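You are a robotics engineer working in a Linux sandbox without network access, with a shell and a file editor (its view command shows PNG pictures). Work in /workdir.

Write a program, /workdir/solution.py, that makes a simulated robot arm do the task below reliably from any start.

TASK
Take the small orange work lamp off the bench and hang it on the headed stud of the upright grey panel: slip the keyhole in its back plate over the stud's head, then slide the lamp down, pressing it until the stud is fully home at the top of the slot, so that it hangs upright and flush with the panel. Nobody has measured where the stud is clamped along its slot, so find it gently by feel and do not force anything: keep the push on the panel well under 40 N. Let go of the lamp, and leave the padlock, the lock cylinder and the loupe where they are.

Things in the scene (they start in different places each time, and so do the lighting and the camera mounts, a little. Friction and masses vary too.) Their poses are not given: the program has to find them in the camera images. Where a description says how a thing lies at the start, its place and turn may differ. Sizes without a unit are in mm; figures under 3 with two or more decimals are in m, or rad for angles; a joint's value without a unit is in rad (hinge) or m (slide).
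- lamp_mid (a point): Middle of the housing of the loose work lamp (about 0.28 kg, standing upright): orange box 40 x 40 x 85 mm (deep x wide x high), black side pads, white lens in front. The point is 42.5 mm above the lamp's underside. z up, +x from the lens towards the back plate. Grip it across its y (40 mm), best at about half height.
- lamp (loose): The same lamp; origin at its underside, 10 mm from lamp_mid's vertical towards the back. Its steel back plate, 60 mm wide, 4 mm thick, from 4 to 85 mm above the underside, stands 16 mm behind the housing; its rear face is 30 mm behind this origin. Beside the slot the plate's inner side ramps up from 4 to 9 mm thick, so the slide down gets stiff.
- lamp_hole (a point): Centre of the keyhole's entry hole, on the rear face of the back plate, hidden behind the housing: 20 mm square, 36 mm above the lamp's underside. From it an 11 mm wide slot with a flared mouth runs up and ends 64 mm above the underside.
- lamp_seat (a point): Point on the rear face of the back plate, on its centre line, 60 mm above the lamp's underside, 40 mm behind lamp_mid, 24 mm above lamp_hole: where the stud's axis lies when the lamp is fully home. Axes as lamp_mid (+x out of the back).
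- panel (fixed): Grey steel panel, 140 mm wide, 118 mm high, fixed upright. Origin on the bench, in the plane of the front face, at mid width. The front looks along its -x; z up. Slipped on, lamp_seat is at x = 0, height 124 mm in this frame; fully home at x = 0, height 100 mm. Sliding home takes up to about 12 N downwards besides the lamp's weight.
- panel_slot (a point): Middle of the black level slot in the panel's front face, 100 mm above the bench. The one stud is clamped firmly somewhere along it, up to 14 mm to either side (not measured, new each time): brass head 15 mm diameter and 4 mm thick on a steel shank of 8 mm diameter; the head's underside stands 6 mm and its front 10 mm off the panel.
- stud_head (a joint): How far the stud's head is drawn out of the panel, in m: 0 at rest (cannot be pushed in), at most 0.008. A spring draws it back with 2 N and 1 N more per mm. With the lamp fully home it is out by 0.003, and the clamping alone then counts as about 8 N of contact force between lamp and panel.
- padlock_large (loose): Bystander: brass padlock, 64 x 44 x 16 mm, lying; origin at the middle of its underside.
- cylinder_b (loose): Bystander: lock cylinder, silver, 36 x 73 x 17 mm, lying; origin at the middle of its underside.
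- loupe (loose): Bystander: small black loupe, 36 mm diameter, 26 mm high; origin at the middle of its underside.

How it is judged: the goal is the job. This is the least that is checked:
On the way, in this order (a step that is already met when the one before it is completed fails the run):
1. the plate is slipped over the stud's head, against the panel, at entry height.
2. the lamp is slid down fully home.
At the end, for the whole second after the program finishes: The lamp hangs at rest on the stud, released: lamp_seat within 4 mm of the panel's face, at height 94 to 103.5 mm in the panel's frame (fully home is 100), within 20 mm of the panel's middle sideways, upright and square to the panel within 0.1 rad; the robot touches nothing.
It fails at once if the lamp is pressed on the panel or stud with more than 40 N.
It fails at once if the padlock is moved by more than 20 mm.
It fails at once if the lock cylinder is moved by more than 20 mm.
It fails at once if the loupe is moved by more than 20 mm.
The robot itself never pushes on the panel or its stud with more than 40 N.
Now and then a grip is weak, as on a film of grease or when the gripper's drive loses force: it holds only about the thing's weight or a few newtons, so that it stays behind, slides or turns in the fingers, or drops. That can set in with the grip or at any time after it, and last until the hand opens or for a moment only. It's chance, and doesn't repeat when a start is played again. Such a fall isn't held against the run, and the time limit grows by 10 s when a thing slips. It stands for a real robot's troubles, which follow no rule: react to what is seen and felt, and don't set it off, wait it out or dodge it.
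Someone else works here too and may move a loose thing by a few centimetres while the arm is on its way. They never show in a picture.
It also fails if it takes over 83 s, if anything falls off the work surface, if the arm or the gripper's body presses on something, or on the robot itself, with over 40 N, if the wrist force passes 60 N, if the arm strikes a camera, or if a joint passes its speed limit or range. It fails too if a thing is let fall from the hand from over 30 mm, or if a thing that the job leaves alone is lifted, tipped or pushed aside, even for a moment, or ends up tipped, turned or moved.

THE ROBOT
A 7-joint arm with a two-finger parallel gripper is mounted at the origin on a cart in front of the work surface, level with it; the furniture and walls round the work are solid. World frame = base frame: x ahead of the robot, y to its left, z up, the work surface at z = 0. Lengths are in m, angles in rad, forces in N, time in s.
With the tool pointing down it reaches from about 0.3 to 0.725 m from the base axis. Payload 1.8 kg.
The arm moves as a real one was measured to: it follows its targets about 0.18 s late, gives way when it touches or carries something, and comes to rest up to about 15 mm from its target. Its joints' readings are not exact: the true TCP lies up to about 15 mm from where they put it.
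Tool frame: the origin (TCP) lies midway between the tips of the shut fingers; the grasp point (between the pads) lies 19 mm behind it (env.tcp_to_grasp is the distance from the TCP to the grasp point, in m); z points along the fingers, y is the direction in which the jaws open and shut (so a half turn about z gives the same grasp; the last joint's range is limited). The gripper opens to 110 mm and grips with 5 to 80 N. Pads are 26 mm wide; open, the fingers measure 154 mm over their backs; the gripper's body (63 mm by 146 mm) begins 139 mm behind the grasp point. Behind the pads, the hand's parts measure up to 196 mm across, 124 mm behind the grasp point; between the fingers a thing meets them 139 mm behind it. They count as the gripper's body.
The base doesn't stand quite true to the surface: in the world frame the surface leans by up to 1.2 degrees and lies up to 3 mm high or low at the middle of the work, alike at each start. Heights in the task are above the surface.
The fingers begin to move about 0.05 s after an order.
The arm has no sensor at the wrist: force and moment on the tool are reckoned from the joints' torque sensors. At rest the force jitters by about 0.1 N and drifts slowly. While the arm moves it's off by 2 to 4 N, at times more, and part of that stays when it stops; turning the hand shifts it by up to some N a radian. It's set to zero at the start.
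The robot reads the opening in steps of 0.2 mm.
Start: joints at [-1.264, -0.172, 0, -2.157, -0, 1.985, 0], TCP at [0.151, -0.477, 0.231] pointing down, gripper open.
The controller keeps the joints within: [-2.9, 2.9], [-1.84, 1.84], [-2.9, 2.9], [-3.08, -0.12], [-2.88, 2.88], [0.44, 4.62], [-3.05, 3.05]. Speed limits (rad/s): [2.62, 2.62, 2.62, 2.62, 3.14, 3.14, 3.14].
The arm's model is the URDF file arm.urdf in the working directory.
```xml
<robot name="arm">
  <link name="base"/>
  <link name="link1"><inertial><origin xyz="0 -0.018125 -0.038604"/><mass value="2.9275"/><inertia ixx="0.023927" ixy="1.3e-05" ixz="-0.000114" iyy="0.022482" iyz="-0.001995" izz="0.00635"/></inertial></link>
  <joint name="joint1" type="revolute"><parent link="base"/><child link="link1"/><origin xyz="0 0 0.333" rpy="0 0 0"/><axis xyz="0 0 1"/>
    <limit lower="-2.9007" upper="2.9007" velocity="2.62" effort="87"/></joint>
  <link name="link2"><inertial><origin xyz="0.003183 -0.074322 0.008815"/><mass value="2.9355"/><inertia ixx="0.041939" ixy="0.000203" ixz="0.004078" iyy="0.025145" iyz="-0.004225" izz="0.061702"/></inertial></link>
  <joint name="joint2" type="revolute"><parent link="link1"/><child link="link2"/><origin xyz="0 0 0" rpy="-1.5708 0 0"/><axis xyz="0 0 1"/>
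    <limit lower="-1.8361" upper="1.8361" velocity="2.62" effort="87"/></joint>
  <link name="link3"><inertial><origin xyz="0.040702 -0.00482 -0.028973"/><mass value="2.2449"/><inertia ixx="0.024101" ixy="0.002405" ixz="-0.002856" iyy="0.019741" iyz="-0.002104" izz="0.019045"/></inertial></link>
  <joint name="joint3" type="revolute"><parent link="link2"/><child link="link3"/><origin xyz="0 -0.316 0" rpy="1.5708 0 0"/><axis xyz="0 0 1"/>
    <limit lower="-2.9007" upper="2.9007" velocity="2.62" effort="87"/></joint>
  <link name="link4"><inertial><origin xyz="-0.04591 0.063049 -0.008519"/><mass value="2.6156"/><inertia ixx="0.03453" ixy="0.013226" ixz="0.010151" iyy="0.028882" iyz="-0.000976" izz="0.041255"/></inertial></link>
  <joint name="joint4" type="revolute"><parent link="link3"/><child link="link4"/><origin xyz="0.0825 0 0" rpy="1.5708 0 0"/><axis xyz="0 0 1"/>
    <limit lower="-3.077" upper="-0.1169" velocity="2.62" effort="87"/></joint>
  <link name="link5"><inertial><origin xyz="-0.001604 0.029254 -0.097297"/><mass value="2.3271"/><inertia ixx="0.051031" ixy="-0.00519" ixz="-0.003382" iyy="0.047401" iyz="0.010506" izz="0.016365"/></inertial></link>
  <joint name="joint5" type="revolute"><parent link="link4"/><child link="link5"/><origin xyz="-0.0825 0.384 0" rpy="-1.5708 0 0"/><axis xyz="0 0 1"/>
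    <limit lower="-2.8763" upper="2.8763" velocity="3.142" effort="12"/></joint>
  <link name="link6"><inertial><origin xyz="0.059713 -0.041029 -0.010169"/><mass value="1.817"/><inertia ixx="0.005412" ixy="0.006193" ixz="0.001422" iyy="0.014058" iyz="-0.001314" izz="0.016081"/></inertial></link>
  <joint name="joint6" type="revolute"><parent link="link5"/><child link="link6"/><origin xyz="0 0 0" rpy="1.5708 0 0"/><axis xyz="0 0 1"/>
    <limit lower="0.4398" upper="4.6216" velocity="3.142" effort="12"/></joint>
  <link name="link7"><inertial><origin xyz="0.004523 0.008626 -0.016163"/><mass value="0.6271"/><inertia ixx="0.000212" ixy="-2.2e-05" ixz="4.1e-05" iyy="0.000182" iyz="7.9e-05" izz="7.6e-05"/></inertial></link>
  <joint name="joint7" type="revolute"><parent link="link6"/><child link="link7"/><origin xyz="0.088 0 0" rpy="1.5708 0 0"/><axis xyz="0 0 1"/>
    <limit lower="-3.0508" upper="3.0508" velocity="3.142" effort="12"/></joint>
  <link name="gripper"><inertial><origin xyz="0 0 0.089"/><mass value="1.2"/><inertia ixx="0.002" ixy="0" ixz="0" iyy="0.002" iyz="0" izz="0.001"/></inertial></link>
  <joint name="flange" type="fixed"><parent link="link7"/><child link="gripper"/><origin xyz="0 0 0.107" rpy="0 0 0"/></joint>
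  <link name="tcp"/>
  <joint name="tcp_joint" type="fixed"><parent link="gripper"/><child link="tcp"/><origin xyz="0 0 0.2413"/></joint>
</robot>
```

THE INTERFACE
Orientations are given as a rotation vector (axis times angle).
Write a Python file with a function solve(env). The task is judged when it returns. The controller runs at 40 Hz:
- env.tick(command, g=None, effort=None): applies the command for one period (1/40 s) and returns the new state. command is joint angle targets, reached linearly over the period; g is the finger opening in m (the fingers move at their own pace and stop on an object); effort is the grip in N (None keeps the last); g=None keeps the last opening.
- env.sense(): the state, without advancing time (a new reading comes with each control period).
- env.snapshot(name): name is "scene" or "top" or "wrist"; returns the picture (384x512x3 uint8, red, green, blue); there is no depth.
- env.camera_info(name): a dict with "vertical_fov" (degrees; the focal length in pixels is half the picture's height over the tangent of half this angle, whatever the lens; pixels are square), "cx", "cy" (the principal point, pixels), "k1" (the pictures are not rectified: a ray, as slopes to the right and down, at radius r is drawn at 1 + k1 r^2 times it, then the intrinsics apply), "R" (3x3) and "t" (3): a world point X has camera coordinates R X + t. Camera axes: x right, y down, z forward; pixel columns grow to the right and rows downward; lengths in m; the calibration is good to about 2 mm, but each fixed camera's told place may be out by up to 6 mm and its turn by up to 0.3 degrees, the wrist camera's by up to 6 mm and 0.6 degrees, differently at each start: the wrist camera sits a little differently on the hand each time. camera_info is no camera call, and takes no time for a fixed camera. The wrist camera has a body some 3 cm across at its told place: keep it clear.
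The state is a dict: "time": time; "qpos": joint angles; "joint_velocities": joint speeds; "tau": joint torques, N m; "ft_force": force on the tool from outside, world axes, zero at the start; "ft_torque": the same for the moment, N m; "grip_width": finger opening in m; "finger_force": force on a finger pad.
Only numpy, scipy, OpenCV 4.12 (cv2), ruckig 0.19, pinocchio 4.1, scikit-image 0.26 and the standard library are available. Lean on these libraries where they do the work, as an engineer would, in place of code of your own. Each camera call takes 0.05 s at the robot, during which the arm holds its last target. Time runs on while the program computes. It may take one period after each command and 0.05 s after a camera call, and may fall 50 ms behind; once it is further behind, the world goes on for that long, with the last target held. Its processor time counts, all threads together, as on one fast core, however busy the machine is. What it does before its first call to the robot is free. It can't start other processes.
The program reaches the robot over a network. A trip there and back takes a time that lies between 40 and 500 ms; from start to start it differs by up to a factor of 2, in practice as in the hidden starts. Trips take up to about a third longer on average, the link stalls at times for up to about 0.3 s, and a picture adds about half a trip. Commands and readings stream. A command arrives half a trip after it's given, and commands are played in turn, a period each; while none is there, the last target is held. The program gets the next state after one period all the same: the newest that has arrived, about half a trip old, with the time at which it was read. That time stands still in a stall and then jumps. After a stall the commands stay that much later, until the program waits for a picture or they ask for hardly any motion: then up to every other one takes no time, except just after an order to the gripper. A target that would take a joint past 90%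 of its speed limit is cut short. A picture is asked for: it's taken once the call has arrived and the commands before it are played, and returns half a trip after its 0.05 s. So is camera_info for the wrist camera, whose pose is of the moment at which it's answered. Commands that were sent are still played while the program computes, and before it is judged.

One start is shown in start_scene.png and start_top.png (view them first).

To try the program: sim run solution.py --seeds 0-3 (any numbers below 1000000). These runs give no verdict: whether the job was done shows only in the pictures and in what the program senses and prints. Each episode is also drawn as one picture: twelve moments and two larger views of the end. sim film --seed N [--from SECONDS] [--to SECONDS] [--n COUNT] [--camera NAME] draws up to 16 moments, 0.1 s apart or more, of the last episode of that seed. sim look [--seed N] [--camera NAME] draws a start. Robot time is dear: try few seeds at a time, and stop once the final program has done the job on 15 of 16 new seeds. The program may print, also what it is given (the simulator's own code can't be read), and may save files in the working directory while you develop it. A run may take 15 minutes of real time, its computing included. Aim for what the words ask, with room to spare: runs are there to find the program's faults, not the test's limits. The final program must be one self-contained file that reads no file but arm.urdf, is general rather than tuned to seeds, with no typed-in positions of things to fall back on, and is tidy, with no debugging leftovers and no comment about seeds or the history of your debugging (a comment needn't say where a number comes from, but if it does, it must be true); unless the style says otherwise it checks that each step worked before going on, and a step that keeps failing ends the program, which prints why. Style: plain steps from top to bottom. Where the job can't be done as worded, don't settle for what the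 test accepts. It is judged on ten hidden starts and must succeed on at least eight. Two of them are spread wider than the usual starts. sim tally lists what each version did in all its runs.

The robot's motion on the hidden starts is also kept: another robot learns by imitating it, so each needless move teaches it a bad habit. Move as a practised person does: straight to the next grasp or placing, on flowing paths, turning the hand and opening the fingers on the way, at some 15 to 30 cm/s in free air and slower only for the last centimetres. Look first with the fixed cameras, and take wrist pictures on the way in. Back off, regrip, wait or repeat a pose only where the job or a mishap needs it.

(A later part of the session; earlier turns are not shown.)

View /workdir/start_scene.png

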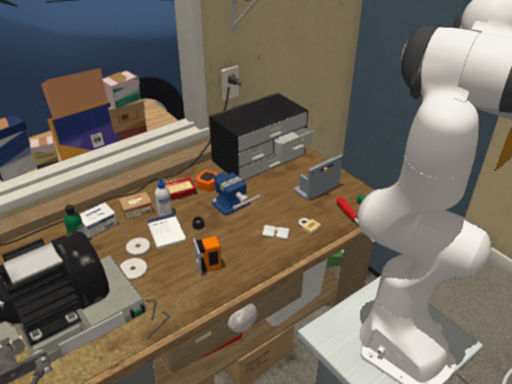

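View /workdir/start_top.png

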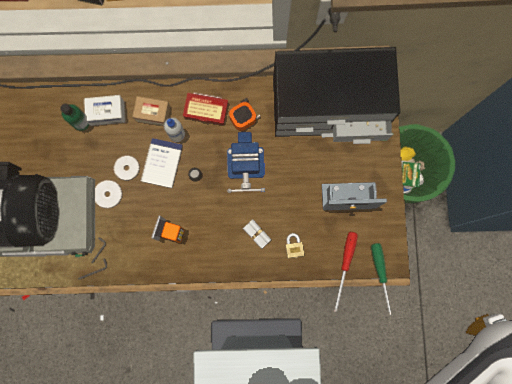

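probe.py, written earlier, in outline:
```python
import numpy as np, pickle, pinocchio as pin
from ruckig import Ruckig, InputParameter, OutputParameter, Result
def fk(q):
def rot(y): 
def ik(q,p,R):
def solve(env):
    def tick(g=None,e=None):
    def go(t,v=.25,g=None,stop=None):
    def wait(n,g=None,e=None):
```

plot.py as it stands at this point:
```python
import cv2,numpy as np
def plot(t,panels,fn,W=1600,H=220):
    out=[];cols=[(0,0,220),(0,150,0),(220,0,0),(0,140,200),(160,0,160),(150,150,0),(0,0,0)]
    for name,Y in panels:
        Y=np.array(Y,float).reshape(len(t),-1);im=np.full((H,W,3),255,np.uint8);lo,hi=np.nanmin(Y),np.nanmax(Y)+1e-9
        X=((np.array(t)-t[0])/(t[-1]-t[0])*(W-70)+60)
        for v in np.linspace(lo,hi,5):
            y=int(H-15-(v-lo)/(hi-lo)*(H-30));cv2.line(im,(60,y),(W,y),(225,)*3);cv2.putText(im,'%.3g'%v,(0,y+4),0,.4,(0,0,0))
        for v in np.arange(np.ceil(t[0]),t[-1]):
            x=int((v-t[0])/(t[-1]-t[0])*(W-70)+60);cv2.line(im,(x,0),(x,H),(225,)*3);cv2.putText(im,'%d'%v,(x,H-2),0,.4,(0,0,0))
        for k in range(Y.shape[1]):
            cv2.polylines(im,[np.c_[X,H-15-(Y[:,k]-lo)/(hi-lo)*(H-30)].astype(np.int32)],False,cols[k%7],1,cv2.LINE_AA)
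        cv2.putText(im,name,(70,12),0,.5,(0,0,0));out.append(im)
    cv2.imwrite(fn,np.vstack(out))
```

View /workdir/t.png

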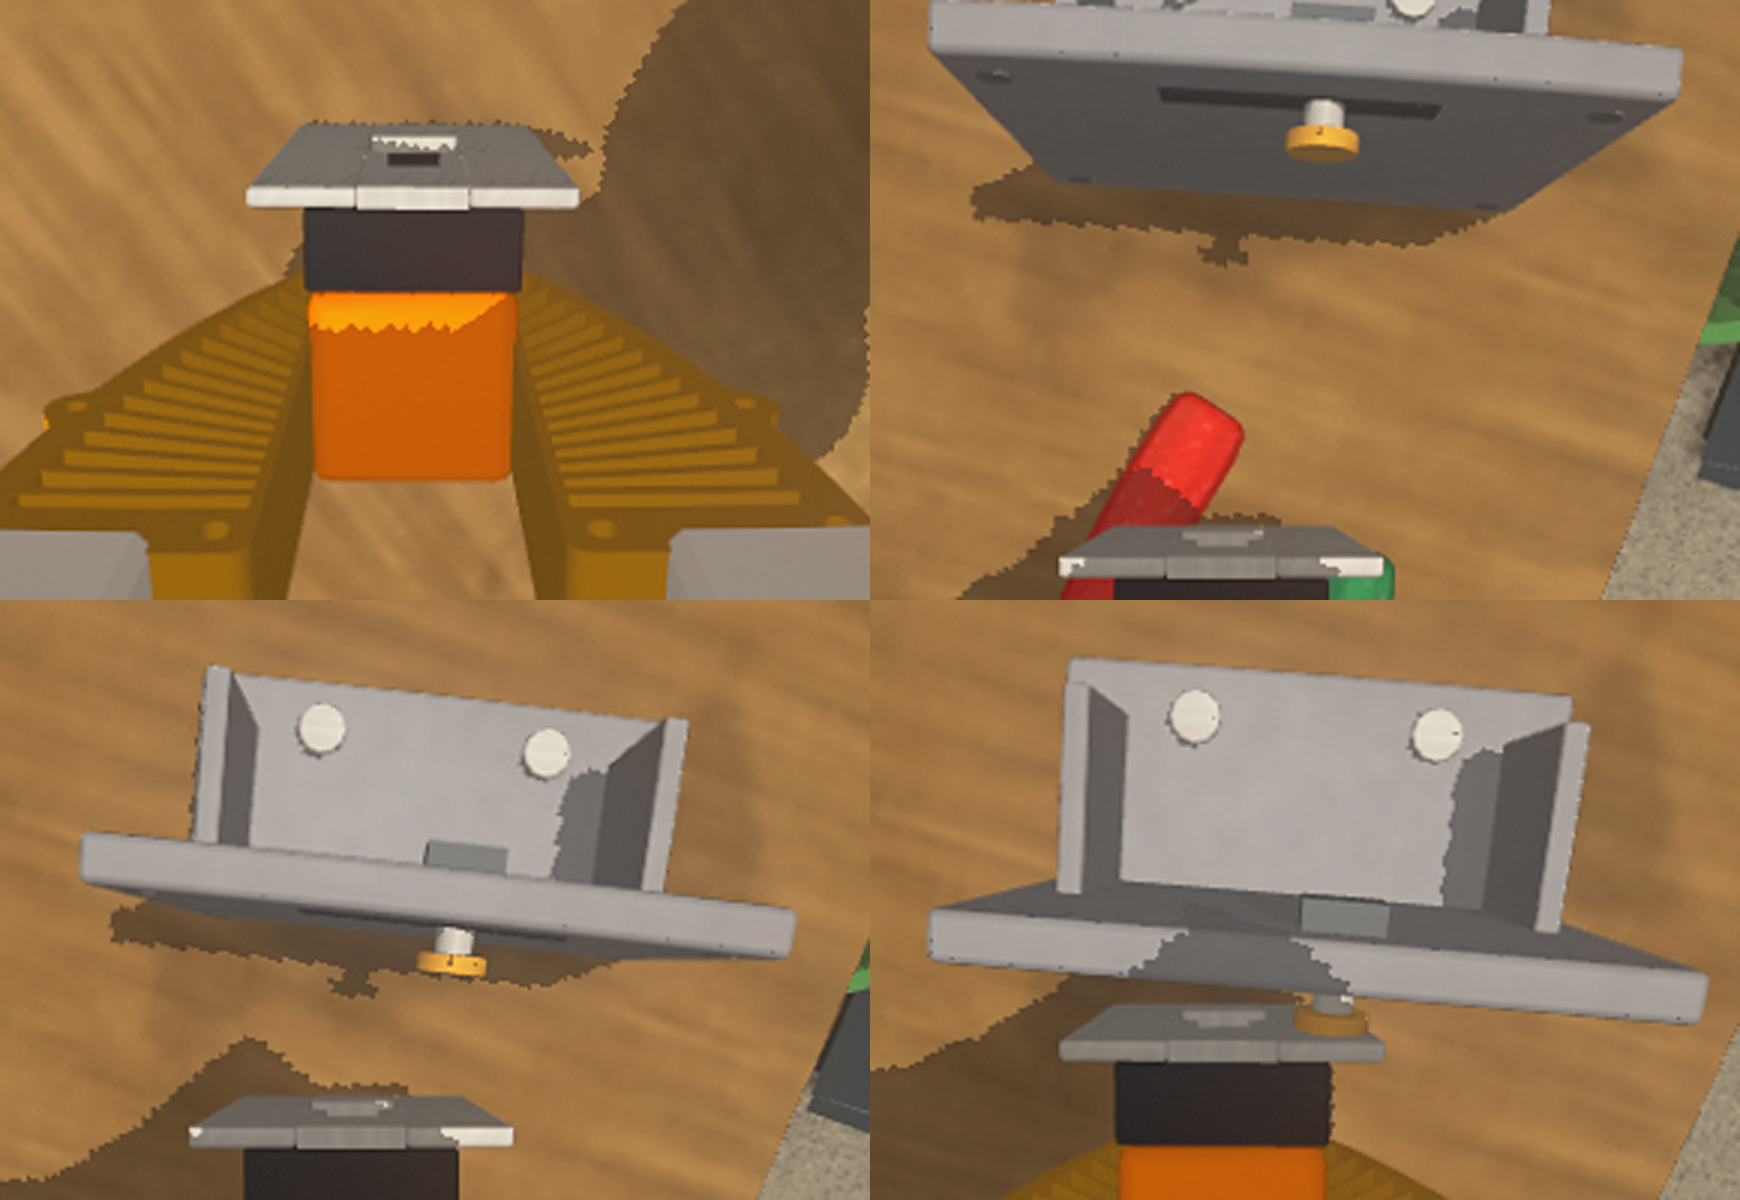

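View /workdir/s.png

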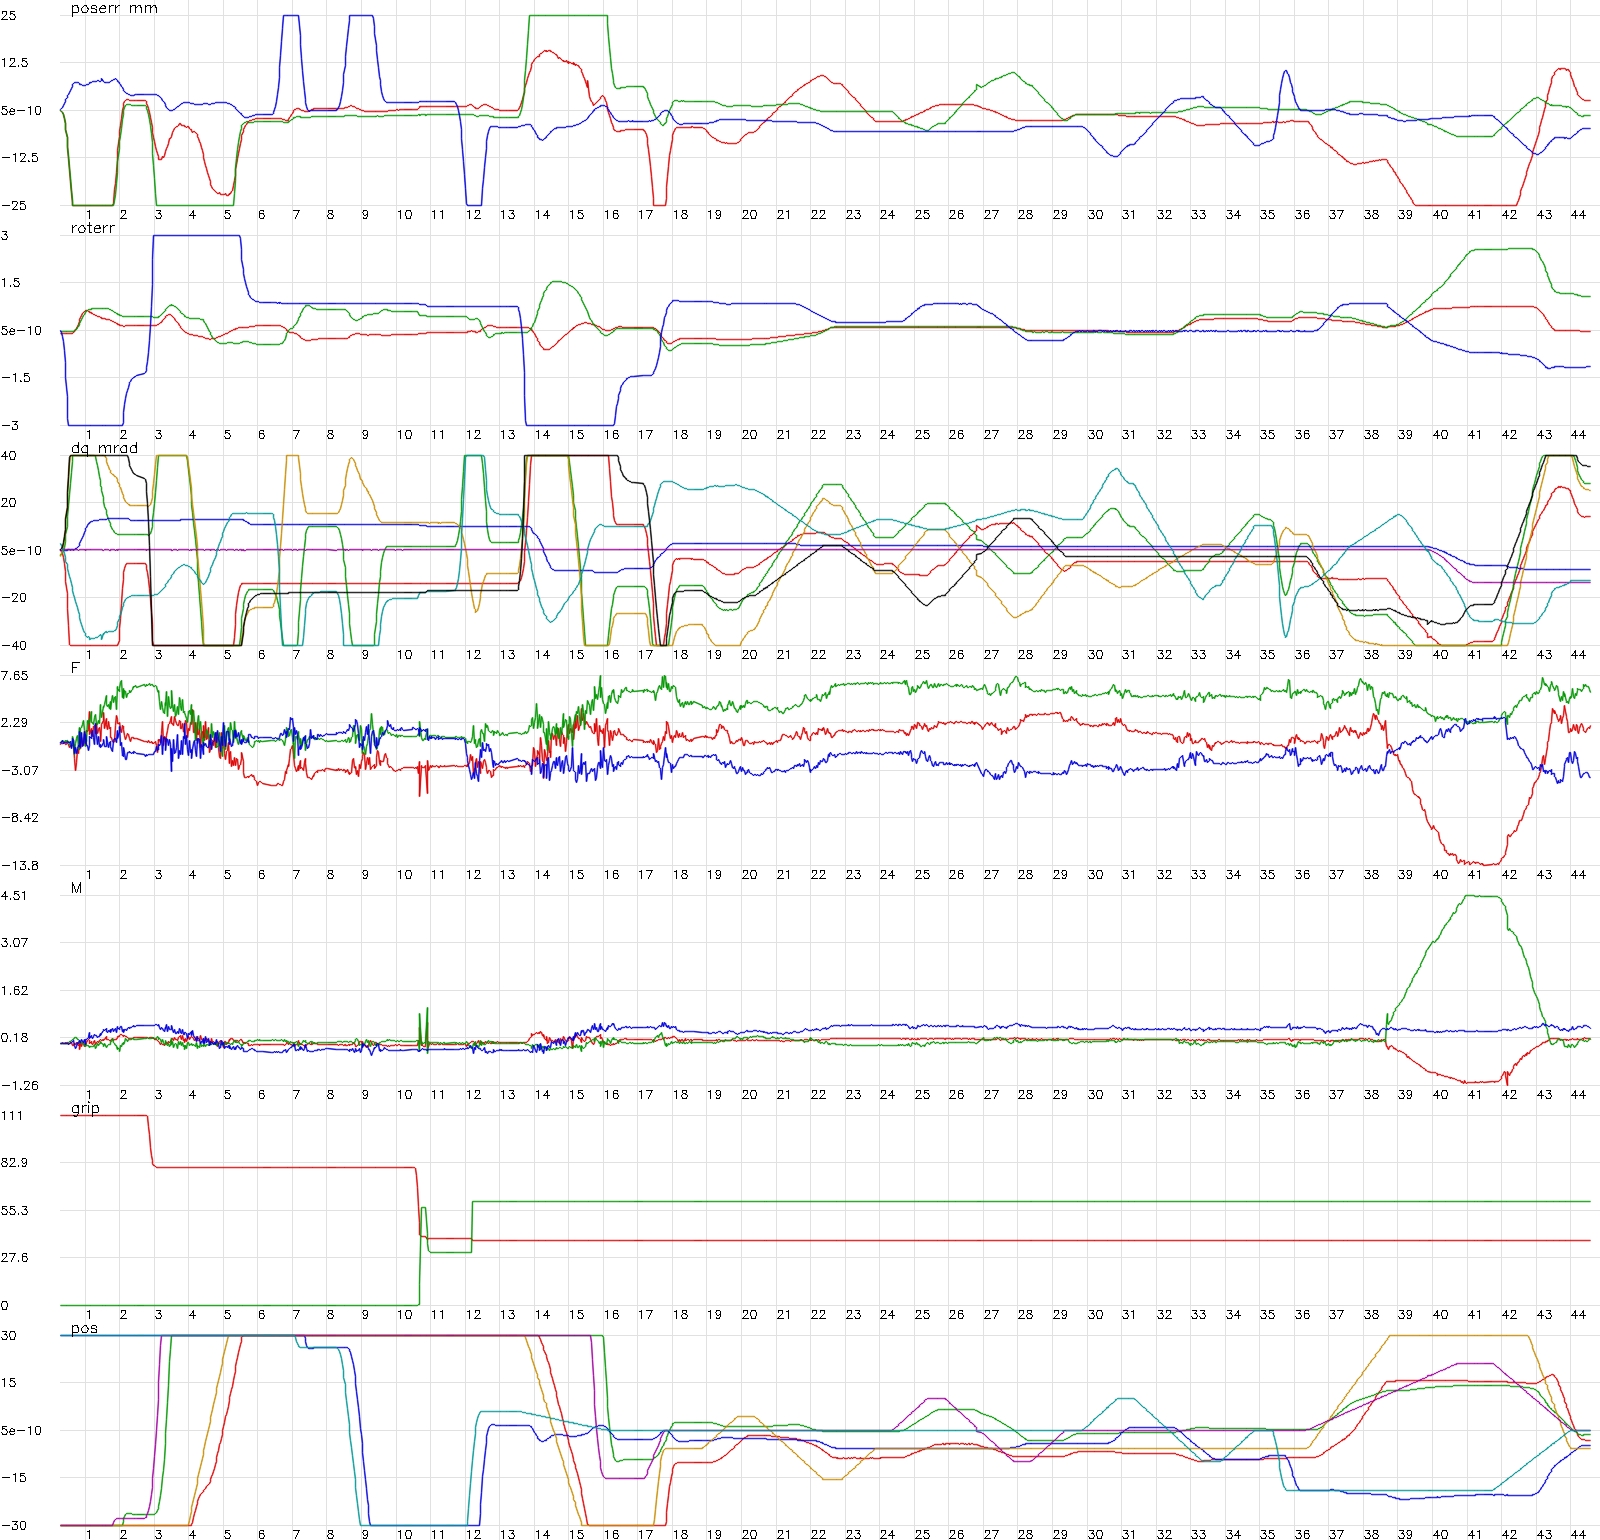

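```bash
cd /workdir; cat > ident.py <<'E'
import pickle,numpy as np,sys
from probe import *
from plot import plot
from scipy.ndimage import gaussian_filter1d as gf
np.set_printoptions(precision=3,suppress=True,linewidth=160)
log=pickle.load(open(sys.argv[1],'rb'))[0]
t=np.array([l['time'] for l in log]);Q=np.array([l['qpos'] for l in log]);C=np.array([l['cmd'] for l in log]);V=np.array([l['joint_velocities'] for l in log]);TAU=np.array([l['tau'] for l in log])
print(np.unique(np.diff(t).round(4),return_counts=True))
G=np.array([pin.computeGeneralizedGravity(m,dd,q).copy() for q in Q]);J=np.array([pin.computeFrameJacobian(m,dd,q,m.getFrameId('gripper'),pin.LOCAL_WORLD_ALIGNED) for q in Q])
JT=np.array([pin.computeFrameJacobian(m,dd,q,fid,pin.LOCAL_WORLD_ALIGNED) for q in Q])
ok=np.convolve(np.abs(np.diff(t,prepend=0)-.025)>.002,np.ones(9),'same')==0
Vs=gf(np.gradient(Q,axis=0)/.025,1,axis=0);A=np.gradient(Vs,axis=0)/.025
for nm,JJ in(('flange',J),('tcp',JT)):
  for d in (1,2,3,4,5):
    E=np.roll(C,d,0)-Q;rows=[];y=[];idx=[]
    for i in np.where(ok)[0]:
        a=JJ[i,:3].T@JJ[i,:3];b=JJ[i,3:].T@JJ[i,3:]
        for j in range(7):
            if abs(Vs[i,j])>.008:
                r=np.zeros(7*5+4);r[j]=E[i,j];r[7+j]=-Vs[i,j];r[14+j]=-np.sign(Vs[i,j]);r[21+j]=-A[i,j];r[28+j]=1
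                r[35:]=(a@E[i])[j],(b@E[i])[j],-(a@Vs[i])[j],-(b@Vs[i])[j];rows.append(r);y.append(TAU[i,j]-G[i,j]);idx.append((i,j))
    rows=np.array(rows);y=np.array(y);p=np.linalg.lstsq(rows,y,rcond=None)[0]
    print(nm,d,np.std(rows@p-y));print(p[:35].reshape(5,7),p[35:])
E
python3 ident.py d/probe.pkl
```

```text
(array([0.   , 0.008, 0.008, 0.017, 0.017, 0.025, 0.033, 0.033, 0.042, 0.042, 0.058, 0.067, 0.075, 0.117, 0.158, 0.242, 0.242, 0.25 , 0.258, 0.267]), array([  12,   10,    2,  168,   97, 1116,   95,  168,    1,    8,    1,    1,    1,    1,    1,    2,    1,    4,    1,    1]))
flange 1 0.4860794196194936
[[ 49.45    5.834   5.858  36.249   0.001  16.643 -18.745]
 [  9.516   1.502  19.133   8.266   0.002   0.325  -4.031]
 [  0.353  -0.362   0.884   0.17    0.192   0.14   -0.488]
 [  1.944   0.101   1.653   1.445   0.005   0.127   0.012]
 [ -1.98    0.367  -1.712   0.252   0.192   0.008   0.331]] [293.703  34.769  52.991   8.348]
flange 2 0.46503674033957343
[[ 56.895   6.937  -4.542  40.029   0.001  15.48  -21.286]
 [  9.637   2.013  12.387   9.476   0.002  -0.466  -3.977]
 [  0.417  -0.361   0.875   0.208   0.194   0.137  -0.505]
 [  1.958   0.057   1.207   1.265   0.005   0.066  -0.057]
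 [ -1.971   0.372  -1.782   0.229   0.194  -0.012   0.348]] [311.337  36.464  48.485   7.649]
flange 3 0.45357342599861583
[[ 60.687   8.094  -7.746  39.017   0.001  13.909 -23.731]
 [  8.988   2.553   4.885   9.688   0.002  -1.282  -3.823]
 [  0.435  -0.371   0.934   0.105   0.197   0.129  -0.528]
 [  1.843  -0.019   0.84    0.964   0.005   0.008  -0.111]
 [ -1.95    0.367  -1.805   0.261   0.197  -0.028   0.355]] [324.262  38.259  41.542   6.952]
flange 4 0.4511043787625033
[[ 62.166   9.459  -5.081  34.744   0.001  12.368 -25.596]
 [  7.969   3.121  -3.305   9.239   0.002  -2.002  -3.481]
 [  0.425  -0.388   1.054  -0.073   0.2     0.122  -0.545]
 [  1.667  -0.117   0.539   0.643   0.005  -0.041  -0.151]
 [ -1.925   0.351  -1.796   0.321   0.2    -0.039   0.357]] [334.215  39.77   32.93    6.161]
flange 5 0.4553725643533843
[[ 61.38   10.891   0.038  29.054   0.001  11.315 -26.747]
 [  6.615   3.636 -12.065   8.497   0.002  -2.528  -2.963]
 [  0.397  -0.413   1.201  -0.266   0.202   0.118  -0.557]
 [  1.465  -0.232   0.277   0.366   0.005  -0.076  -0.18 ]
 [ -1.898   0.326  -1.777   0.385   0.202  -0.046   0.356]] [344.205  40.556  23.83    5.211]
tcp 1 0.515135874053905
[[ 68.61   18.862  41.212  21.14   -0.     24.409 -17.624]
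 [ 15.448   3.639  16.317   6.122  -0.002   2.104  -3.846]
 [  0.323  -0.485   0.973  -0.356  -0.15    0.292  -0.509]
 [  1.745  -0.178   2.038   1.327  -0.004   0.042  -0.002]
 [ -1.992   0.321  -1.372   0.212  -0.15   -0.368   0.32 ]] [189.402  32.458  25.47    7.894]
tcp 2 0.5011885791305841
[[ 76.771  19.153  33.469  24.671  -0.     21.587 -20.496]
 [ 15.456   3.453  12.25    7.573  -0.002   0.909  -3.934]
 [  0.36   -0.5     0.978  -0.348  -0.145   0.261  -0.521]
 [  1.687  -0.268   1.795   1.19   -0.004  -0.095  -0.063]
 [ -1.984   0.32   -1.4     0.192  -0.145  -0.373   0.338]] [192.249  35.174  20.228   7.551]
tcp 3 0.49487682656737
[[ 83.211  19.376  30.941  24.594  -0.     18.722 -23.538]
 [ 14.967   3.192   7.272   8.346  -0.002  -0.137  -3.936]
 [  0.366  -0.516   1.053  -0.453  -0.13    0.235  -0.542]
 [  1.548  -0.372   1.592   0.961  -0.003  -0.217  -0.116]
 [ -1.972   0.307  -1.401   0.219  -0.13   -0.366   0.346]] [190.371  38.095  13.153   7.15 ]
tcp 4 0.49546246063403
[[ 88.572  19.85   31.045  22.342  -0.     16.472 -25.998]
 [ 14.078   2.928   1.085   8.673  -0.001  -0.915  -3.695]
 [  0.353  -0.53    1.178  -0.61   -0.11    0.222  -0.557]
 [  1.378  -0.483   1.386   0.726  -0.003  -0.315  -0.157]
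 [ -1.958   0.283  -1.398   0.269  -0.11   -0.351   0.351]] [186.036  40.557   5.344   6.527]
tcp 5 0.5014275143080795
[[ 92.084  20.401  31.57   19.606  -0.     15.165 -27.596]
 [ 12.649   2.624  -6.26    8.81   -0.001  -1.407  -3.21 ]
 [  0.324  -0.55    1.327  -0.762  -0.092   0.221  -0.567]
 [  1.189  -0.602   1.156   0.531  -0.002  -0.386  -0.187]
 [ -1.943   0.249  -1.403   0.316  -0.092  -0.331   0.353]] [181.36   42.003  -2.148   5.627]
```

```bash
cd /workdir; cat > ident2.py <<'E'
exec(open('ident.py').read().split("for nm,JJ")[0])
Kq=np.array([40,30,50,25,35,25,10.]);Dq=np.array([4,6,5,5,3,2,1.]);Dx=np.array([37,37,37,2,2,2.])
EXT=TAU-G;EXT-=EXT[0]
for kx in (400,750):
  Kx=np.array([kx,kx,kx,15,15,15.])
  for d in (2,3,4):
    E=np.roll(C,d,0)-Q
    M=np.array([pin.crba(m,dd,q).copy() for q in Q])
    R=np.array([Kq*e+j.T@(Kx*(j@e))-Dq*v-j.T@(Dx*(j@v)) for e,j,v in zip(E,J,Vs)])-EXT
    out=[]
    for j in range(7):
        k=ok&(abs(Vs[:,j])>.008)
        if k.sum()<5: continue
        X=np.c_[np.sign(Vs[k,j]),Vs[k,j],np.ones(k.sum()),A[k,j]];p=np.linalg.lstsq(X,R[k,j],rcond=None)[0];out.append([j+1,*p,np.std(X@p-R[k,j])])
    print(kx,d);print(np.array(out))
    if (kx,d)==(400,3):
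        plot(t,[(f'j{j+1}',np.c_[np.clip(R[:,j],-3,3),np.clip(Vs[:,j]*30,-1,1)]) for j in range(7)],'s.png')
E
python3 ident2.py d/probe.pkl
```

View /workdir/s.png

```text
(array([0.   , 0.008, 0.008, 0.017, 0.017, 0.025, 0.033, 0.033, 0.042, 0.042, 0.058, 0.067, 0.075, 0.117, 0.158, 0.242, 0.242, 0.25 , 0.258, 0.267]), array([  12,   10,    2,  168,   97, 1116,   95,  168,    1,    8,    1,    1,    1,    1,    1,    2,    1,    4,    1,    1]))
400 2
[[ 1.     0.683  6.049  2.329  2.572  0.92 ]
 [ 2.     0.066  1.3   -0.073  1.004  0.443]
 [ 3.     1.757 28.477  2.06  -0.968  0.612]
 [ 4.     0.296  4.788 -0.839  1.286  0.497]
 [ 6.     0.298 -0.784 -0.023 -0.119  0.228]
 [ 7.     0.112  2.265 -0.462  0.183  0.297]]
400 3
[[ 1.     0.633  4.208  2.249  2.083  0.9  ]
 [ 2.    -0.022  1.212 -0.084  0.723  0.362]
 [ 3.     1.854 -6.449  2.212 -1.012  0.408]
 [ 4.     0.123  4.423 -0.789  0.951  0.452]
 [ 6.     0.259 -0.863 -0.064 -0.103  0.2  ]
 [ 7.     0.121  1.78  -0.508  0.053  0.335]]
400 4
[[  1.      0.578   2.341   2.177   1.593   0.907]
 [  2.     -0.11    1.083  -0.095   0.446   0.328]
 [  3.      1.944 -40.349   2.354  -0.965   0.329]
 [  4.     -0.041   3.916  -0.736   0.628   0.432]
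 [  6.      0.222  -0.958  -0.103  -0.087   0.179]
 [  7.      0.123   1.294  -0.544  -0.069   0.377]]
750 2
[[  1.      1.742  17.946   2.055   4.417   1.225]
 [  2.      0.365   2.503  -0.072   2.293   1.713]
 [  3.      2.732 171.897   0.817  -5.061   2.592]
 [  4.      1.881  10.39   -1.147   2.09    1.195]
 [  6.      0.404  -4.764   0.536  -1.026   0.625]
 [  7.      0.112   2.265  -0.462   0.183   0.297]]
750 3
[[  1.      1.671  14.646   1.94    3.675   1.214]
 [  2.      0.243   2.541  -0.105   1.9     1.444]
 [  3.      2.673 117.429   1.137  -4.881   2.118]
 [  4.      1.588   9.823  -1.038   1.574   1.071]
 [  6.      0.319  -4.34    0.455  -0.939   0.545]
 [  7.      0.121   1.78   -0.508   0.053   0.335]]
750 4
[[ 1.     1.588 11.303  1.837  2.928  1.239]
 [ 2.     0.121  2.54  -0.138  1.511  1.179]
 [ 3.     2.609 64.444  1.442 -4.538  1.649]
 [ 4.     1.309  9.037 -0.924  1.075  0.965]
 [ 6.     0.237 -3.944  0.377 -0.852  0.467]
 [ 7.     0.123  1.294 -0.544 -0.069  0.377]]
```

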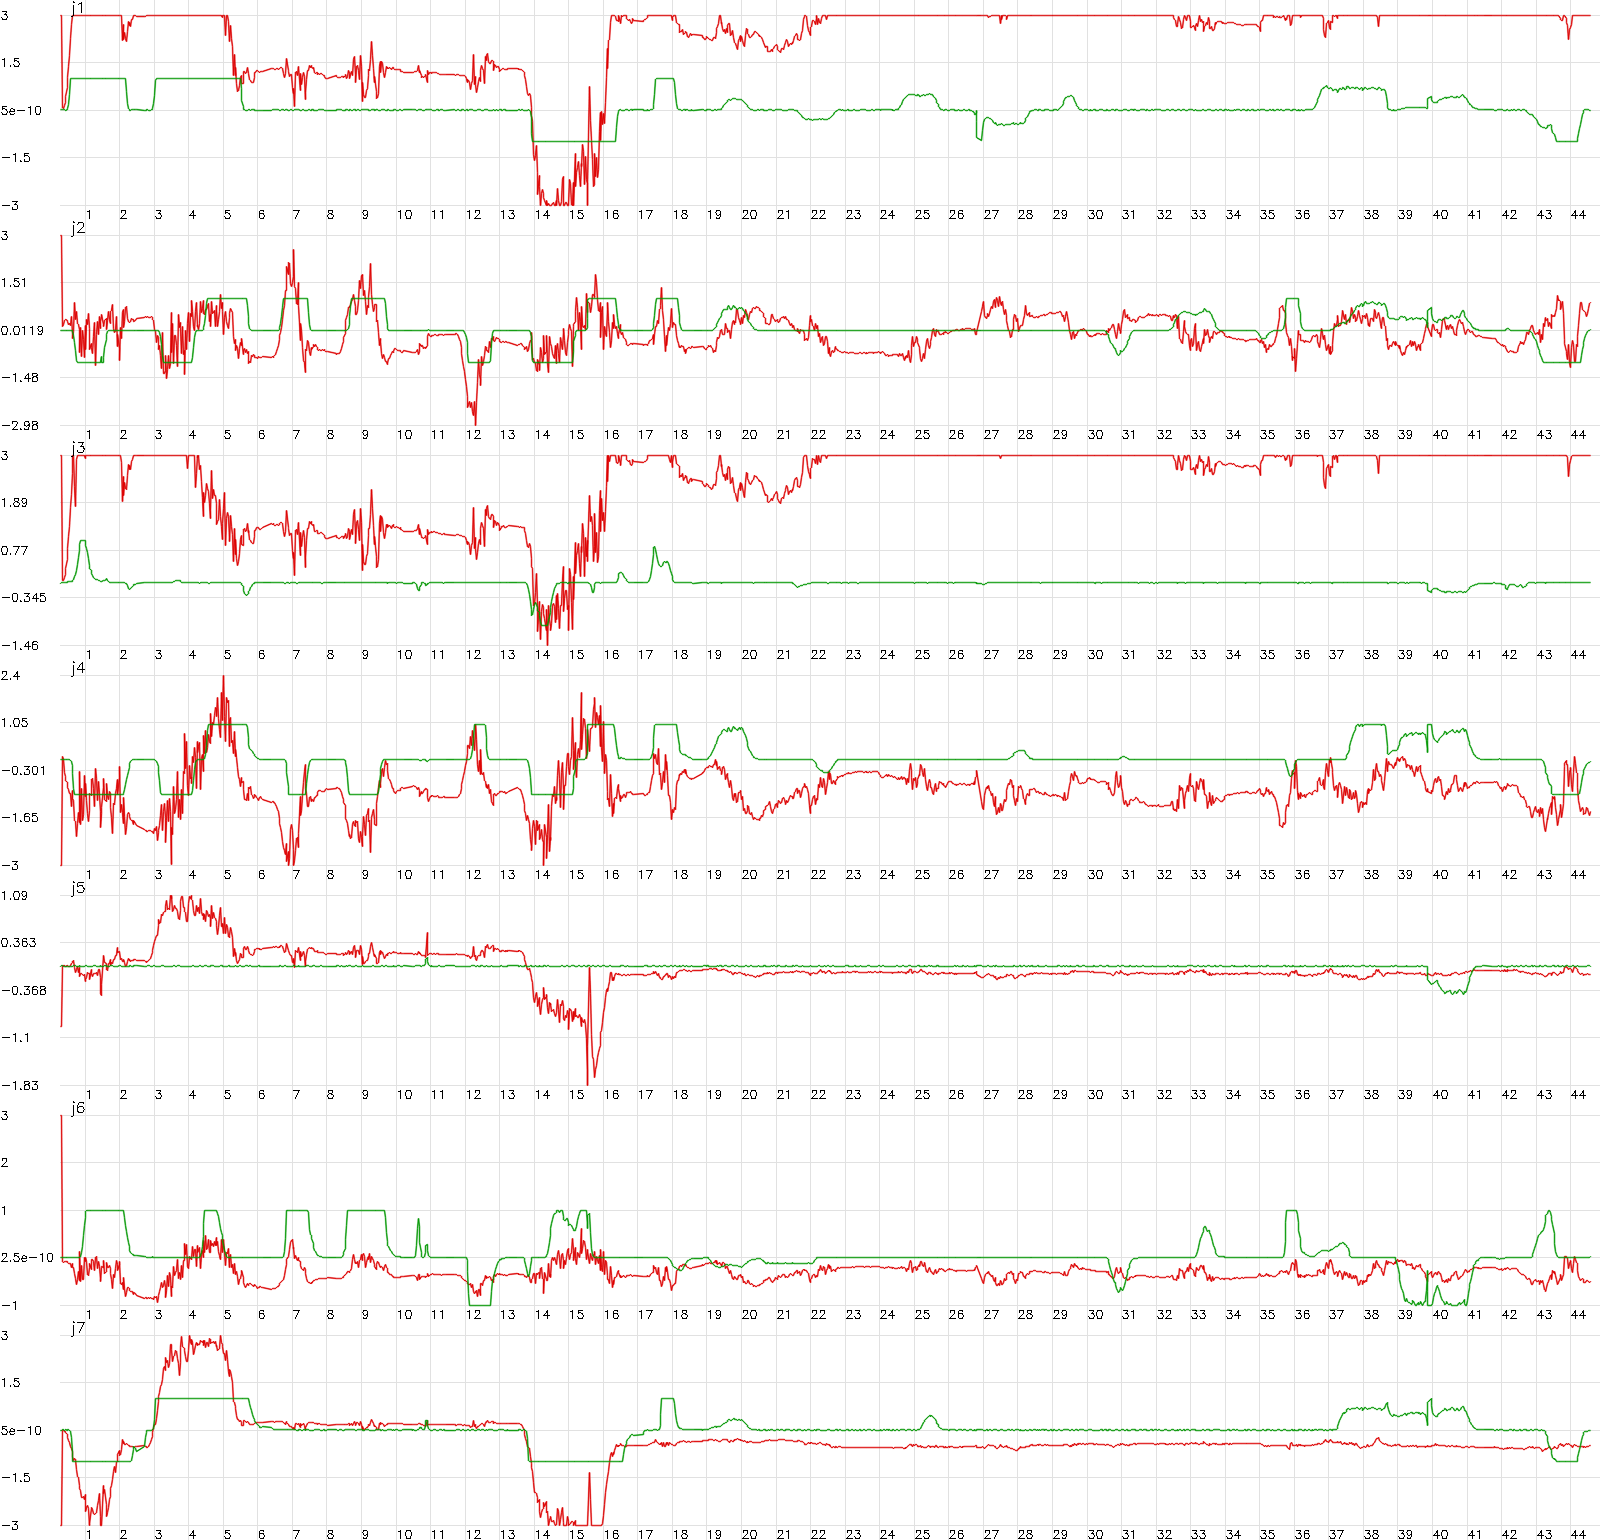

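```bash
cd /workdir; cat > probe2.py <<'E'
import numpy as np, pickle, pinocchio as pin, os
exec(open('/workdir/probe.py').read().split('def solve')[0])
def solve(env):
    s=env.sense();q0=s['qpos'].copy();log=[]
    q1=q0.copy()
    for a in np.linspace(0,1,20): q1=ik(q1,np.array([.151,-.477,.231])*(1-a)+a*np.array([.45,-.2,.22]),rot(-1.264*(1-a)))
    def tick(q): log.append(dict(env.tick(q),cmd=q.copy()))
    for a in np.linspace(0,1,80): tick(q0+(q1-q0)*(3*a*a-2*a**3))
    rng=np.random.default_rng(os.getpid());w=2*np.pi*rng.uniform([.08,.2,.5],[.18,.4,.9],(7,3));ph=rng.uniform(0,6.28,(7,3))
    for i in range(1200):
        t=i/40;tick(q1+min(1,t/2)*(np.sin(w*t+ph)*[.05,.025,.008]).sum(1)*[1,.7,1,1,1.3,1.3,1.5])
    pickle.dump((log,),open('/workdir/d/id_%d.pkl'%os.getpid(),'wb'))
E
sim run probe2.py --seeds 2-3
cat > ident3.py <<'E'
import glob
exec(open('ident.py').read().split("log=pickle")[0])
for fn in glob.glob('d/id_*'):
    log=pickle.load(open(fn,'rb'))[0][100:]
    t=np.array([l['time'] for l in log]);Q=np.array([l['qpos'] for l in log]);C=np.array([l['cmd'] for l in log]);V=np.array([l['joint_velocities'] for l in log])
    tt=np.arange(len(t))*.025;off=t-tt;print(fn,np.percentile(off-off.min(),[0,10,50,90,100]))
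    tt=tt+np.percentile(off,90)
    _,u=np.unique(t,return_index=True)
    Q=np.array([np.interp(tt,t[u],Q[u,j]) for j in range(7)]).T;V=np.array([np.interp(tt,t[u],V[u,j]) for j in range(7)]).T
    Vs=gf(V,1,axis=0);A=np.gradient(Vs,axis=0)/.025
    J=np.array([pin.computeFrameJacobian(m,dd,q,m.getFrameId('gripper'),pin.LOCAL_WORLD_ALIGNED) for q in Q])
    MA=np.array([pin.crba(m,dd,q)@a for q,a in zip(Q,A)])
    for d in (1,2,3,4):
        E=np.roll(C,d,0)-Q;res=[];sd=[]
        for j in range(7):
            k=abs(Vs[:,j])>.01;k[:10]=False
            oth=[i for i in range(7) if i!=j]
            X=np.c_[-E[:,oth],Vs,np.sign(Vs[:,j]),np.ones(len(k)),MA[:,j]][k];p=np.linalg.lstsq(X,E[k,j],rcond=None)[0]
            res.append(np.r_[np.insert(p[:6],j,1),p[6:13],p[13:]*1e3]);sd.append(np.std(X@p-E[k,j])*1e3)
        print(d,np.array(sd))
        if d==2:print(np.array(res))
j=J[500];K=np.diag([40,30,50,25,35,25,10.])+j.T@np.diag([400,400,400,15,15,15.])@j;print(K/np.diag(K)[:,None],np.diag(K))
E
python3 ident3.py
```

```text
seed 2: ran (33.57 s)
  peaks (forces smoothed over 0.04 s; joint_speed as a share of its limit): {'wrist_N': 1.21, 'joint_speed': 0.24}
seed 3: ran (33.41 s)
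  peaks (forces smoothed over 0.04 s; joint_speed as a share of its limit): {'wrist_N': 1.21, 'joint_speed': 0.24}
seed 2 drawn, picture: /workdir/pics/film_11_2.png
seed 3 drawn, picture: /workdir/pics/film_11_3.png
2 run
d/id_1267.pkl [0.    0.242 0.242 0.242 0.242]
1 [4.893 3.742 5.432 4.766 6.008 7.813 7.95 ]
2 [4.439 3.516 4.928 4.516 5.393 7.388 7.23 ]
[[   1.      -0.117    0.681    0.083   -0.081    0.033   -0.054    0.287    0.013    0.156    0.031   -0.057    0.027    0.001    4.135   -0.982   24.925]
 [   0.017    1.       0.059   -0.284   -0.019    0.23    -0.011   -0.007    0.164    0.037   -0.029   -0.012    0.061   -0.043   11.425   -1.141   17.136]
 [   0.504   -0.121    1.       0.043   -0.001   -0.04    -0.038    0.073    0.021    0.241    0.012    0.       0.028    0.02     5.316   -0.75    26.461]
 [  -0.035   -0.643    0.002    1.      -0.076   -0.098   -0.037   -0.012   -0.134   -0.017    0.227   -0.066   -0.038   -0.011   13.895   -0.236   28.031]
 [   0.709   -0.186    0.462    0.085    1.       0.047   -0.023    0.25    -0.095    0.121   -0.043    0.245    0.054   -0.016   22.66     2.139  436.983]
 [   0.029   -0.063   -0.125    0.722   -0.17     1.      -0.079    0.031    0.019   -0.063    0.221   -0.027    0.252    0.026   11.003   -4.42    71.471]
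 [  -0.307    0.083   -0.268   -0.225    0.498   -0.333    1.      -0.076    0.082   -0.09    -0.038    0.198   -0.097    0.229   24.542   -4.02  5717.464]]
3 [4.057 3.317 4.498 4.337 4.863 7.001 6.57 ]
4 [3.744 3.146 4.143 4.224 4.418 6.647 5.976]
d/id_1266.pkl [0.    0.083 0.092 0.092 0.092]
1 [2.938 1.374 2.458 2.276 3.589 4.339 4.28 ]
2 [2.44  1.191 2.126 1.999 3.034 3.847 3.665]
[[   1.       0.015    0.67    -0.053    0.041   -0.038   -0.094    0.199    0.026    0.104   -0.009   -0.001   -0.018   -0.029    6.059   -0.22    18.034]
 [   0.235    1.      -0.059   -0.729   -0.024   -0.2     -0.133    0.019    0.165   -0.012   -0.102   -0.019   -0.052   -0.038    8.832    1.253   14.327]
 [   0.636   -0.075    1.       0.091    0.006    0.034   -0.084    0.102    0.022    0.185    0.038   -0.008    0.003   -0.017    5.219   -1.43    16.753]
 [  -0.07    -0.707    0.078    1.      -0.017    0.344    0.033   -0.001   -0.11     0.005    0.184   -0.02     0.061   -0.001    8.594   -2.147   20.273]
 [   0.362   -0.122    0.491    0.148    1.       0.062    0.121    0.066   -0.028    0.105    0.004    0.204    0.007    0.048   20.033   -1.147  216.843]
 [  -0.125   -0.735    0.025    0.94     0.067    1.       0.059   -0.026   -0.137   -0.015    0.164    0.018    0.197    0.017    9.269   -3.878  111.035]
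 [  -0.775    0.009   -0.713   -0.094    0.28     0.018    1.      -0.178    0.042   -0.152   -0.028    0.071    0.007    0.265   19.591   -3.279 5664.369]]
3 [2.023 1.098 1.871 1.82  2.616 3.449 3.157]
4 [1.692 1.079 1.694 1.727 2.344 3.132 2.757]
[[ 1.    -0.009  0.756  0.004  0.045 -0.009 -0.098]
 [-0.009  1.    -0.003 -0.65   0.001 -0.172  0.003]
 [ 0.683 -0.003  1.    -0.002  0.029 -0.01  -0.087]
 [ 0.004 -0.68  -0.002  1.     0.004  0.275 -0.004]
 [ 0.132  0.002  0.095  0.01   1.    -0.     0.109]
 [-0.03  -0.537 -0.034  0.821 -0.     1.    -0.   ]
 [-0.599  0.017 -0.585 -0.023  0.225 -0.     1.   ]] [152.195 148.823 168.359 142.409  51.751  47.677  25.   ]
```

```bash
cd /workdir; cat > ident4.py <<'E'
import glob
exec(open('ident.py').read().split("log=pickle")[0])
Kq=np.array([40,30,50,25,35,25,10.])
for fn in glob.glob('d/id_*'):
    log=pickle.load(open(fn,'rb'))[0][100:]
    t=np.array([l['time'] for l in log]);Q=np.array([l['qpos'] for l in log]);C=np.array([l['cmd'] for l in log]);V=np.array([l['joint_velocities'] for l in log])
    tt=np.arange(len(t))*.025;off=t-tt
    tt=tt+np.percentile(off,90)
    _,u=np.unique(t,return_index=True)
    Q=np.array([np.interp(tt,t[u],Q[u,j]) for j in range(7)]).T;V=np.array([np.interp(tt,t[u],V[u,j]) for j in range(7)]).T
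    Vs=gf(V,1,axis=0);A=np.gradient(Vs,axis=0)/.025
    J=np.array([pin.computeFrameJacobian(m,dd,q,m.getFrameId('gripper'),pin.LOCAL_WORLD_ALIGNED) for q in Q])
    MA=np.array([pin.crba(m,dd,q)@a for q,a in zip(Q,A)])
    a=np.einsum('nij,nik->njk',J[:,:3],J[:,:3]);b=np.einsum('nij,nik->njk',J[:,3:],J[:,3:])
    mv=lambda M,x:np.einsum('njk,nk->nj',M,x)
    N=len(t);I=np.eye(7)
    def build(dl):
        E=np.array([np.interp(np.arange(N)-dl,np.arange(N),C[:,j]) for j in range(7)]).T-Q
        X=np.concatenate([np.stack([-mv(a,E),-mv(b,E),mv(a,Vs),mv(b,Vs),MA],-1),Vs[:,:,None]*I,np.sign(Vs)[:,:,None]*I,np.ones((N,7,1))*I,A[:,:,None]*I],-1)
        return X,Kq*E
    k=abs(Vs)>.015;k[:30]=False
    dl=np.full(N,4.)
    for it in range(6):
        X,y=build(dl);w=np.ones(k.sum())
        for _ in range(3):
            p=np.linalg.lstsq(X[k]*w[:,None],y[k]*w,rcond=None)[0];r=X[k]@p-y[k];w=1/np.sqrt(1+(r/.1)**2)
        ds=np.arange(1,20,.5);c=[]
        for d in ds:
            X,y=build(d);c.append(gf((((X@p-y)*k)**2).sum(1),20))
        dl=ds[np.argmin(c,0)]
    print(fn,np.std(r),dl[::40]);print(p[:5]);print(p[5:].reshape(4,7))
    X,y=build(dl);pp=p.copy();pp[12:26]=0;R=y-X@pp
    im=np.full((400,2100,3),255,np.uint8)
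    import cv2
    for j in range(7):
        for v,r in zip(Vs[30:,j],R[30:,j]): cv2.circle(im,(int(300*j+150+np.clip(v*1200,-145,145)),int(200-r*100)),1,(0,0,0))
    im[::50]=(0,0,255);cv2.imwrite('s.png',im)
E
python3 ident4.py
```

View /workdir/s.png

```text
d/id_1267.pkl 0.12846719154243846 [ 1.   1.   1.   1.   1.5  1.   1.5  3.   4.5  5.5  5.   5.5  5.5  5.   5.5  6.5  6.5  7.   7.5  7.5  7.5  7.5  7.5  7.5  8.   7.5  8.   8.   8.5 10. ]
[183.416   5.492  21.172   0.853   0.893]
[[13.16   7.807 12.947  9.72   6.918  5.459  3.044]
 [ 0.507  0.87   0.506  0.825  0.847  0.365  0.316]
 [-0.053  0.071 -0.083 -0.128  0.039 -0.102 -0.097]
 [ 0.839  0.383  0.964  0.468  0.592  0.526  0.247]]
d/id_1266.pkl 0.07797498552067322 [1.5 1.5 1.5 1.5 2.  3.5 5.  5.  5.  5.  4.5 4.5 4.5 4.5 4.5 5.  5.  4.  4.5 4.5 4.5 4.5 5.  5.  5.  4.5 4.5 4.5 4.5 5. ]
[260.388   9.627  29.185   1.67    1.108]
[[ 9.638  8.424 10.434  8.617  6.246  4.064  2.324]
 [ 0.711  0.949  0.676  1.001  0.905  0.414  0.426]
 [-0.044  0.078 -0.127 -0.154  0.004 -0.137 -0.099]
 [ 0.533  0.155  0.557  0.496  0.419  0.332  0.218]]
```

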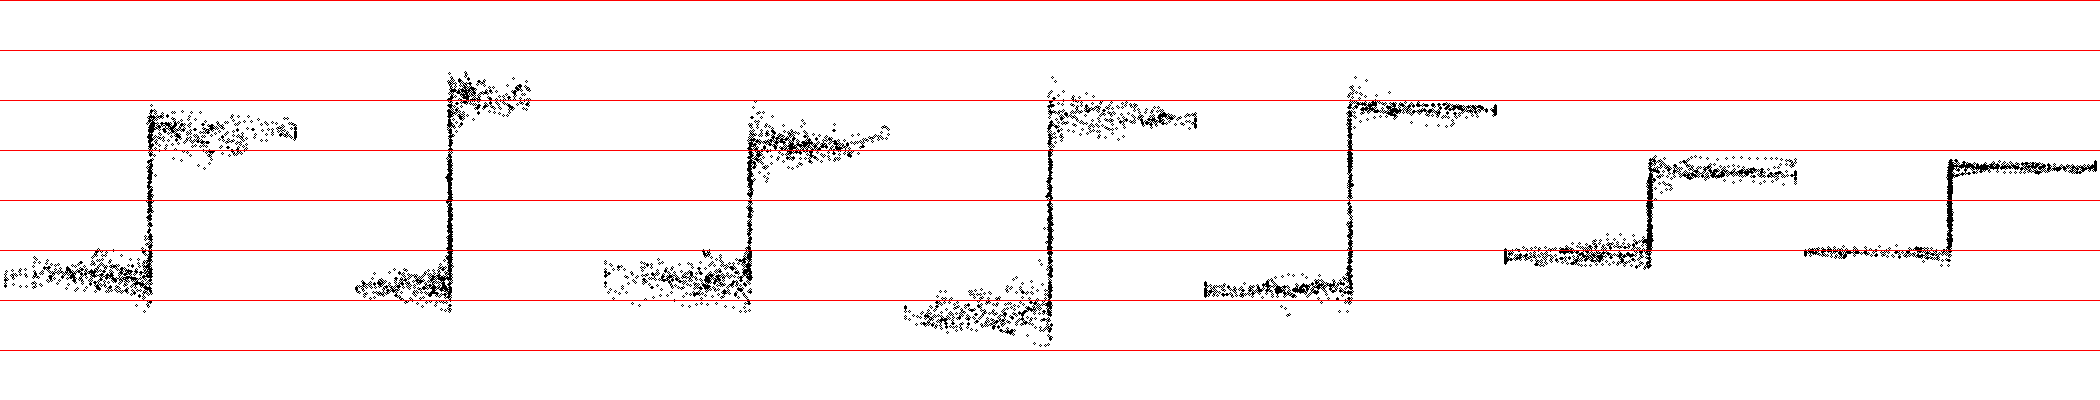

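```bash
cd /workdir; cat > dims.py <<'E'
import pickle,numpy as np
from scipy.optimize import least_squares
from scipy.spatial.transform import Rotation as Ro
np.set_printoptions(precision=2,suppress=True,linewidth=160)
log,pics,fx=pickle.load(open('d/probe.pkl','rb'))
def proj(c,X):
    f=192/np.tan(np.radians(c['vertical_fov'])/2);p=X[:,:2]/X[:,2:];return p*(1+c['k1']*(p**2).sum(1,keepdims=True))*f+[c['cx'],c['cy']]
names='th fy fx fz gi go gx gz sy sz'.split()
def obs(d):
    th,fy,fx,fz,gi,go,gx,gz,sy,sz=d
    top=[(0,70,118),(0,-70,118),(th,-70,118),(th,70,118)]
    return [(6,(130,0),(870,0),top+[(0,70,0),(0,-70,0),(0,sy,100+sz),(0,-sy,100+sz),(0,-sy,100-sz),(0,sy,100-sz)],[(929,50),(1680,99),(1684,48),(930,0),(1060,183),(1505,213),(1158,87),(1442,105),(1437,119),(1163,101)]),
    (7,(130,10),(0,600),top+[(gx,go,gz),(gx,gi,gz),(gx,-gi,gz),(gx,-go,gz),(gx,gi,fz)],[(79,882),(792,960),(796,910),(81,831),(208,665),(231,667),(666,717),(688,720),(259,727)]),
    (8,(130,40),(870,600),top+[(fx,fy,fz),(fx,-fy,fz),(gx,go,gz),(gx,gi,gz),(th,go,gz),(th,gi,gz),(gx,-gi,gz),(gx,-go,gz),(th,-gi,gz),(th,-go,gz),(gx,gi,fz),(th,gi,fz)],[(929,959),(1700,1025),(1708,973),(930,909),(1070,658),(1572,696),(1066,681),(1090,683),(1057,892),(1081,894),(1566,722),(1590,724),(1535,930),(1559,932),(1128,716),(1120,880)])]
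def res(p):
    r=[]
    for k,(i,o,f,X,uv) in enumerate(obs(p[:10])):
        c=pics[i][2];q=p[10+6*k:16+6*k];W=Ro.from_rotvec(q[3:]).apply(np.array(X)/1e3)+q[:3]
        r.append((proj(c,W@c['R'].T+c['t'])-((np.array(uv)-f+.5)/3-.5+o)).ravel())
    return np.concatenate(r)
s=least_squares(res,np.r_[10,70,70,6,55,60,50,60,30,4,[.5,-.25,0,0,0,.3]*3],x_scale='jac')
print(dict(zip(names,s.x[:10].round(1))),np.std(s.fun));print(s.x[10:].reshape(3,6)*[1e3,1e3,1e3,57.3,57.3,57.3])
E
python3 dims.py
sed -i 's/return X,Kq\*E/return X[...,2:],Kq*E-400*X[...,0]-15*X[...,1]/; s/print(p\[:5\]);print(p\[5:\]/print(p[:3]);print(p[3:]/' ident4.py; python3 ident4.py
```

```text
{'th': np.float64(9.4), 'fy': np.float64(70.5), 'fx': np.float64(70.2), 'fz': np.float64(6.0), 'gi': np.float64(52.9), 'go': np.float64(58.4), 'gx': np.float64(56.0), 'gz': np.float64(64.8), 'sy': np.float64(28.5), 'sz': np.float64(4.4)} 0.40904064833818354
[[ 506.57 -267.15    6.73   -1.14    0.61   12.97]
 [ 506.83 -267.24    7.21   -1.12    0.38   12.88]
 [ 507.7  -266.95    7.38   -1.07    0.43   12.89]]
d/id_1267.pkl 0.1901566807439986 [1.  1.  1.  1.  1.  1.  1.  2.5 4.5 5.  5.  5.  5.  5.  5.5 6.  6.5 7.  7.5 7.5 7.5 7.5 7.5 7.5 8.  7.5 7.5 7.5 8.5 9.5]
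[67.815  3.474  2.013]
[[13.742  3.319 11.109  8.522  6.865  5.271  2.269]
 [ 0.6    1.424  0.705  1.251  0.998  0.429  0.508]
 [-0.073  0.207 -0.139 -0.152  0.015 -0.16  -0.117]
 [ 0.714 -0.171  0.946  0.549  0.754  0.505  0.424]]
d/id_1266.pkl 0.10677821147111455 [1.5 1.5 2.  1.5 1.5 3.5 4.5 4.5 4.5 4.5 4.5 4.5 4.5 4.5 4.5 4.5 4.5 4.5 4.5 4.5 4.5 4.5 5.  4.5 4.5 4.5 4.5 4.5 4.5 4.5]
[57.088  3.035  1.745]
[[ 7.655  7.673  9.189  7.791  5.714  4.035  2.166]
 [ 0.856  1.211  0.757  1.279  1.003  0.456  0.526]
 [-0.089  0.109 -0.177 -0.202  0.007 -0.16  -0.123]
 [ 0.468 -0.366  0.474  0.548  0.474  0.378  0.311]]
```

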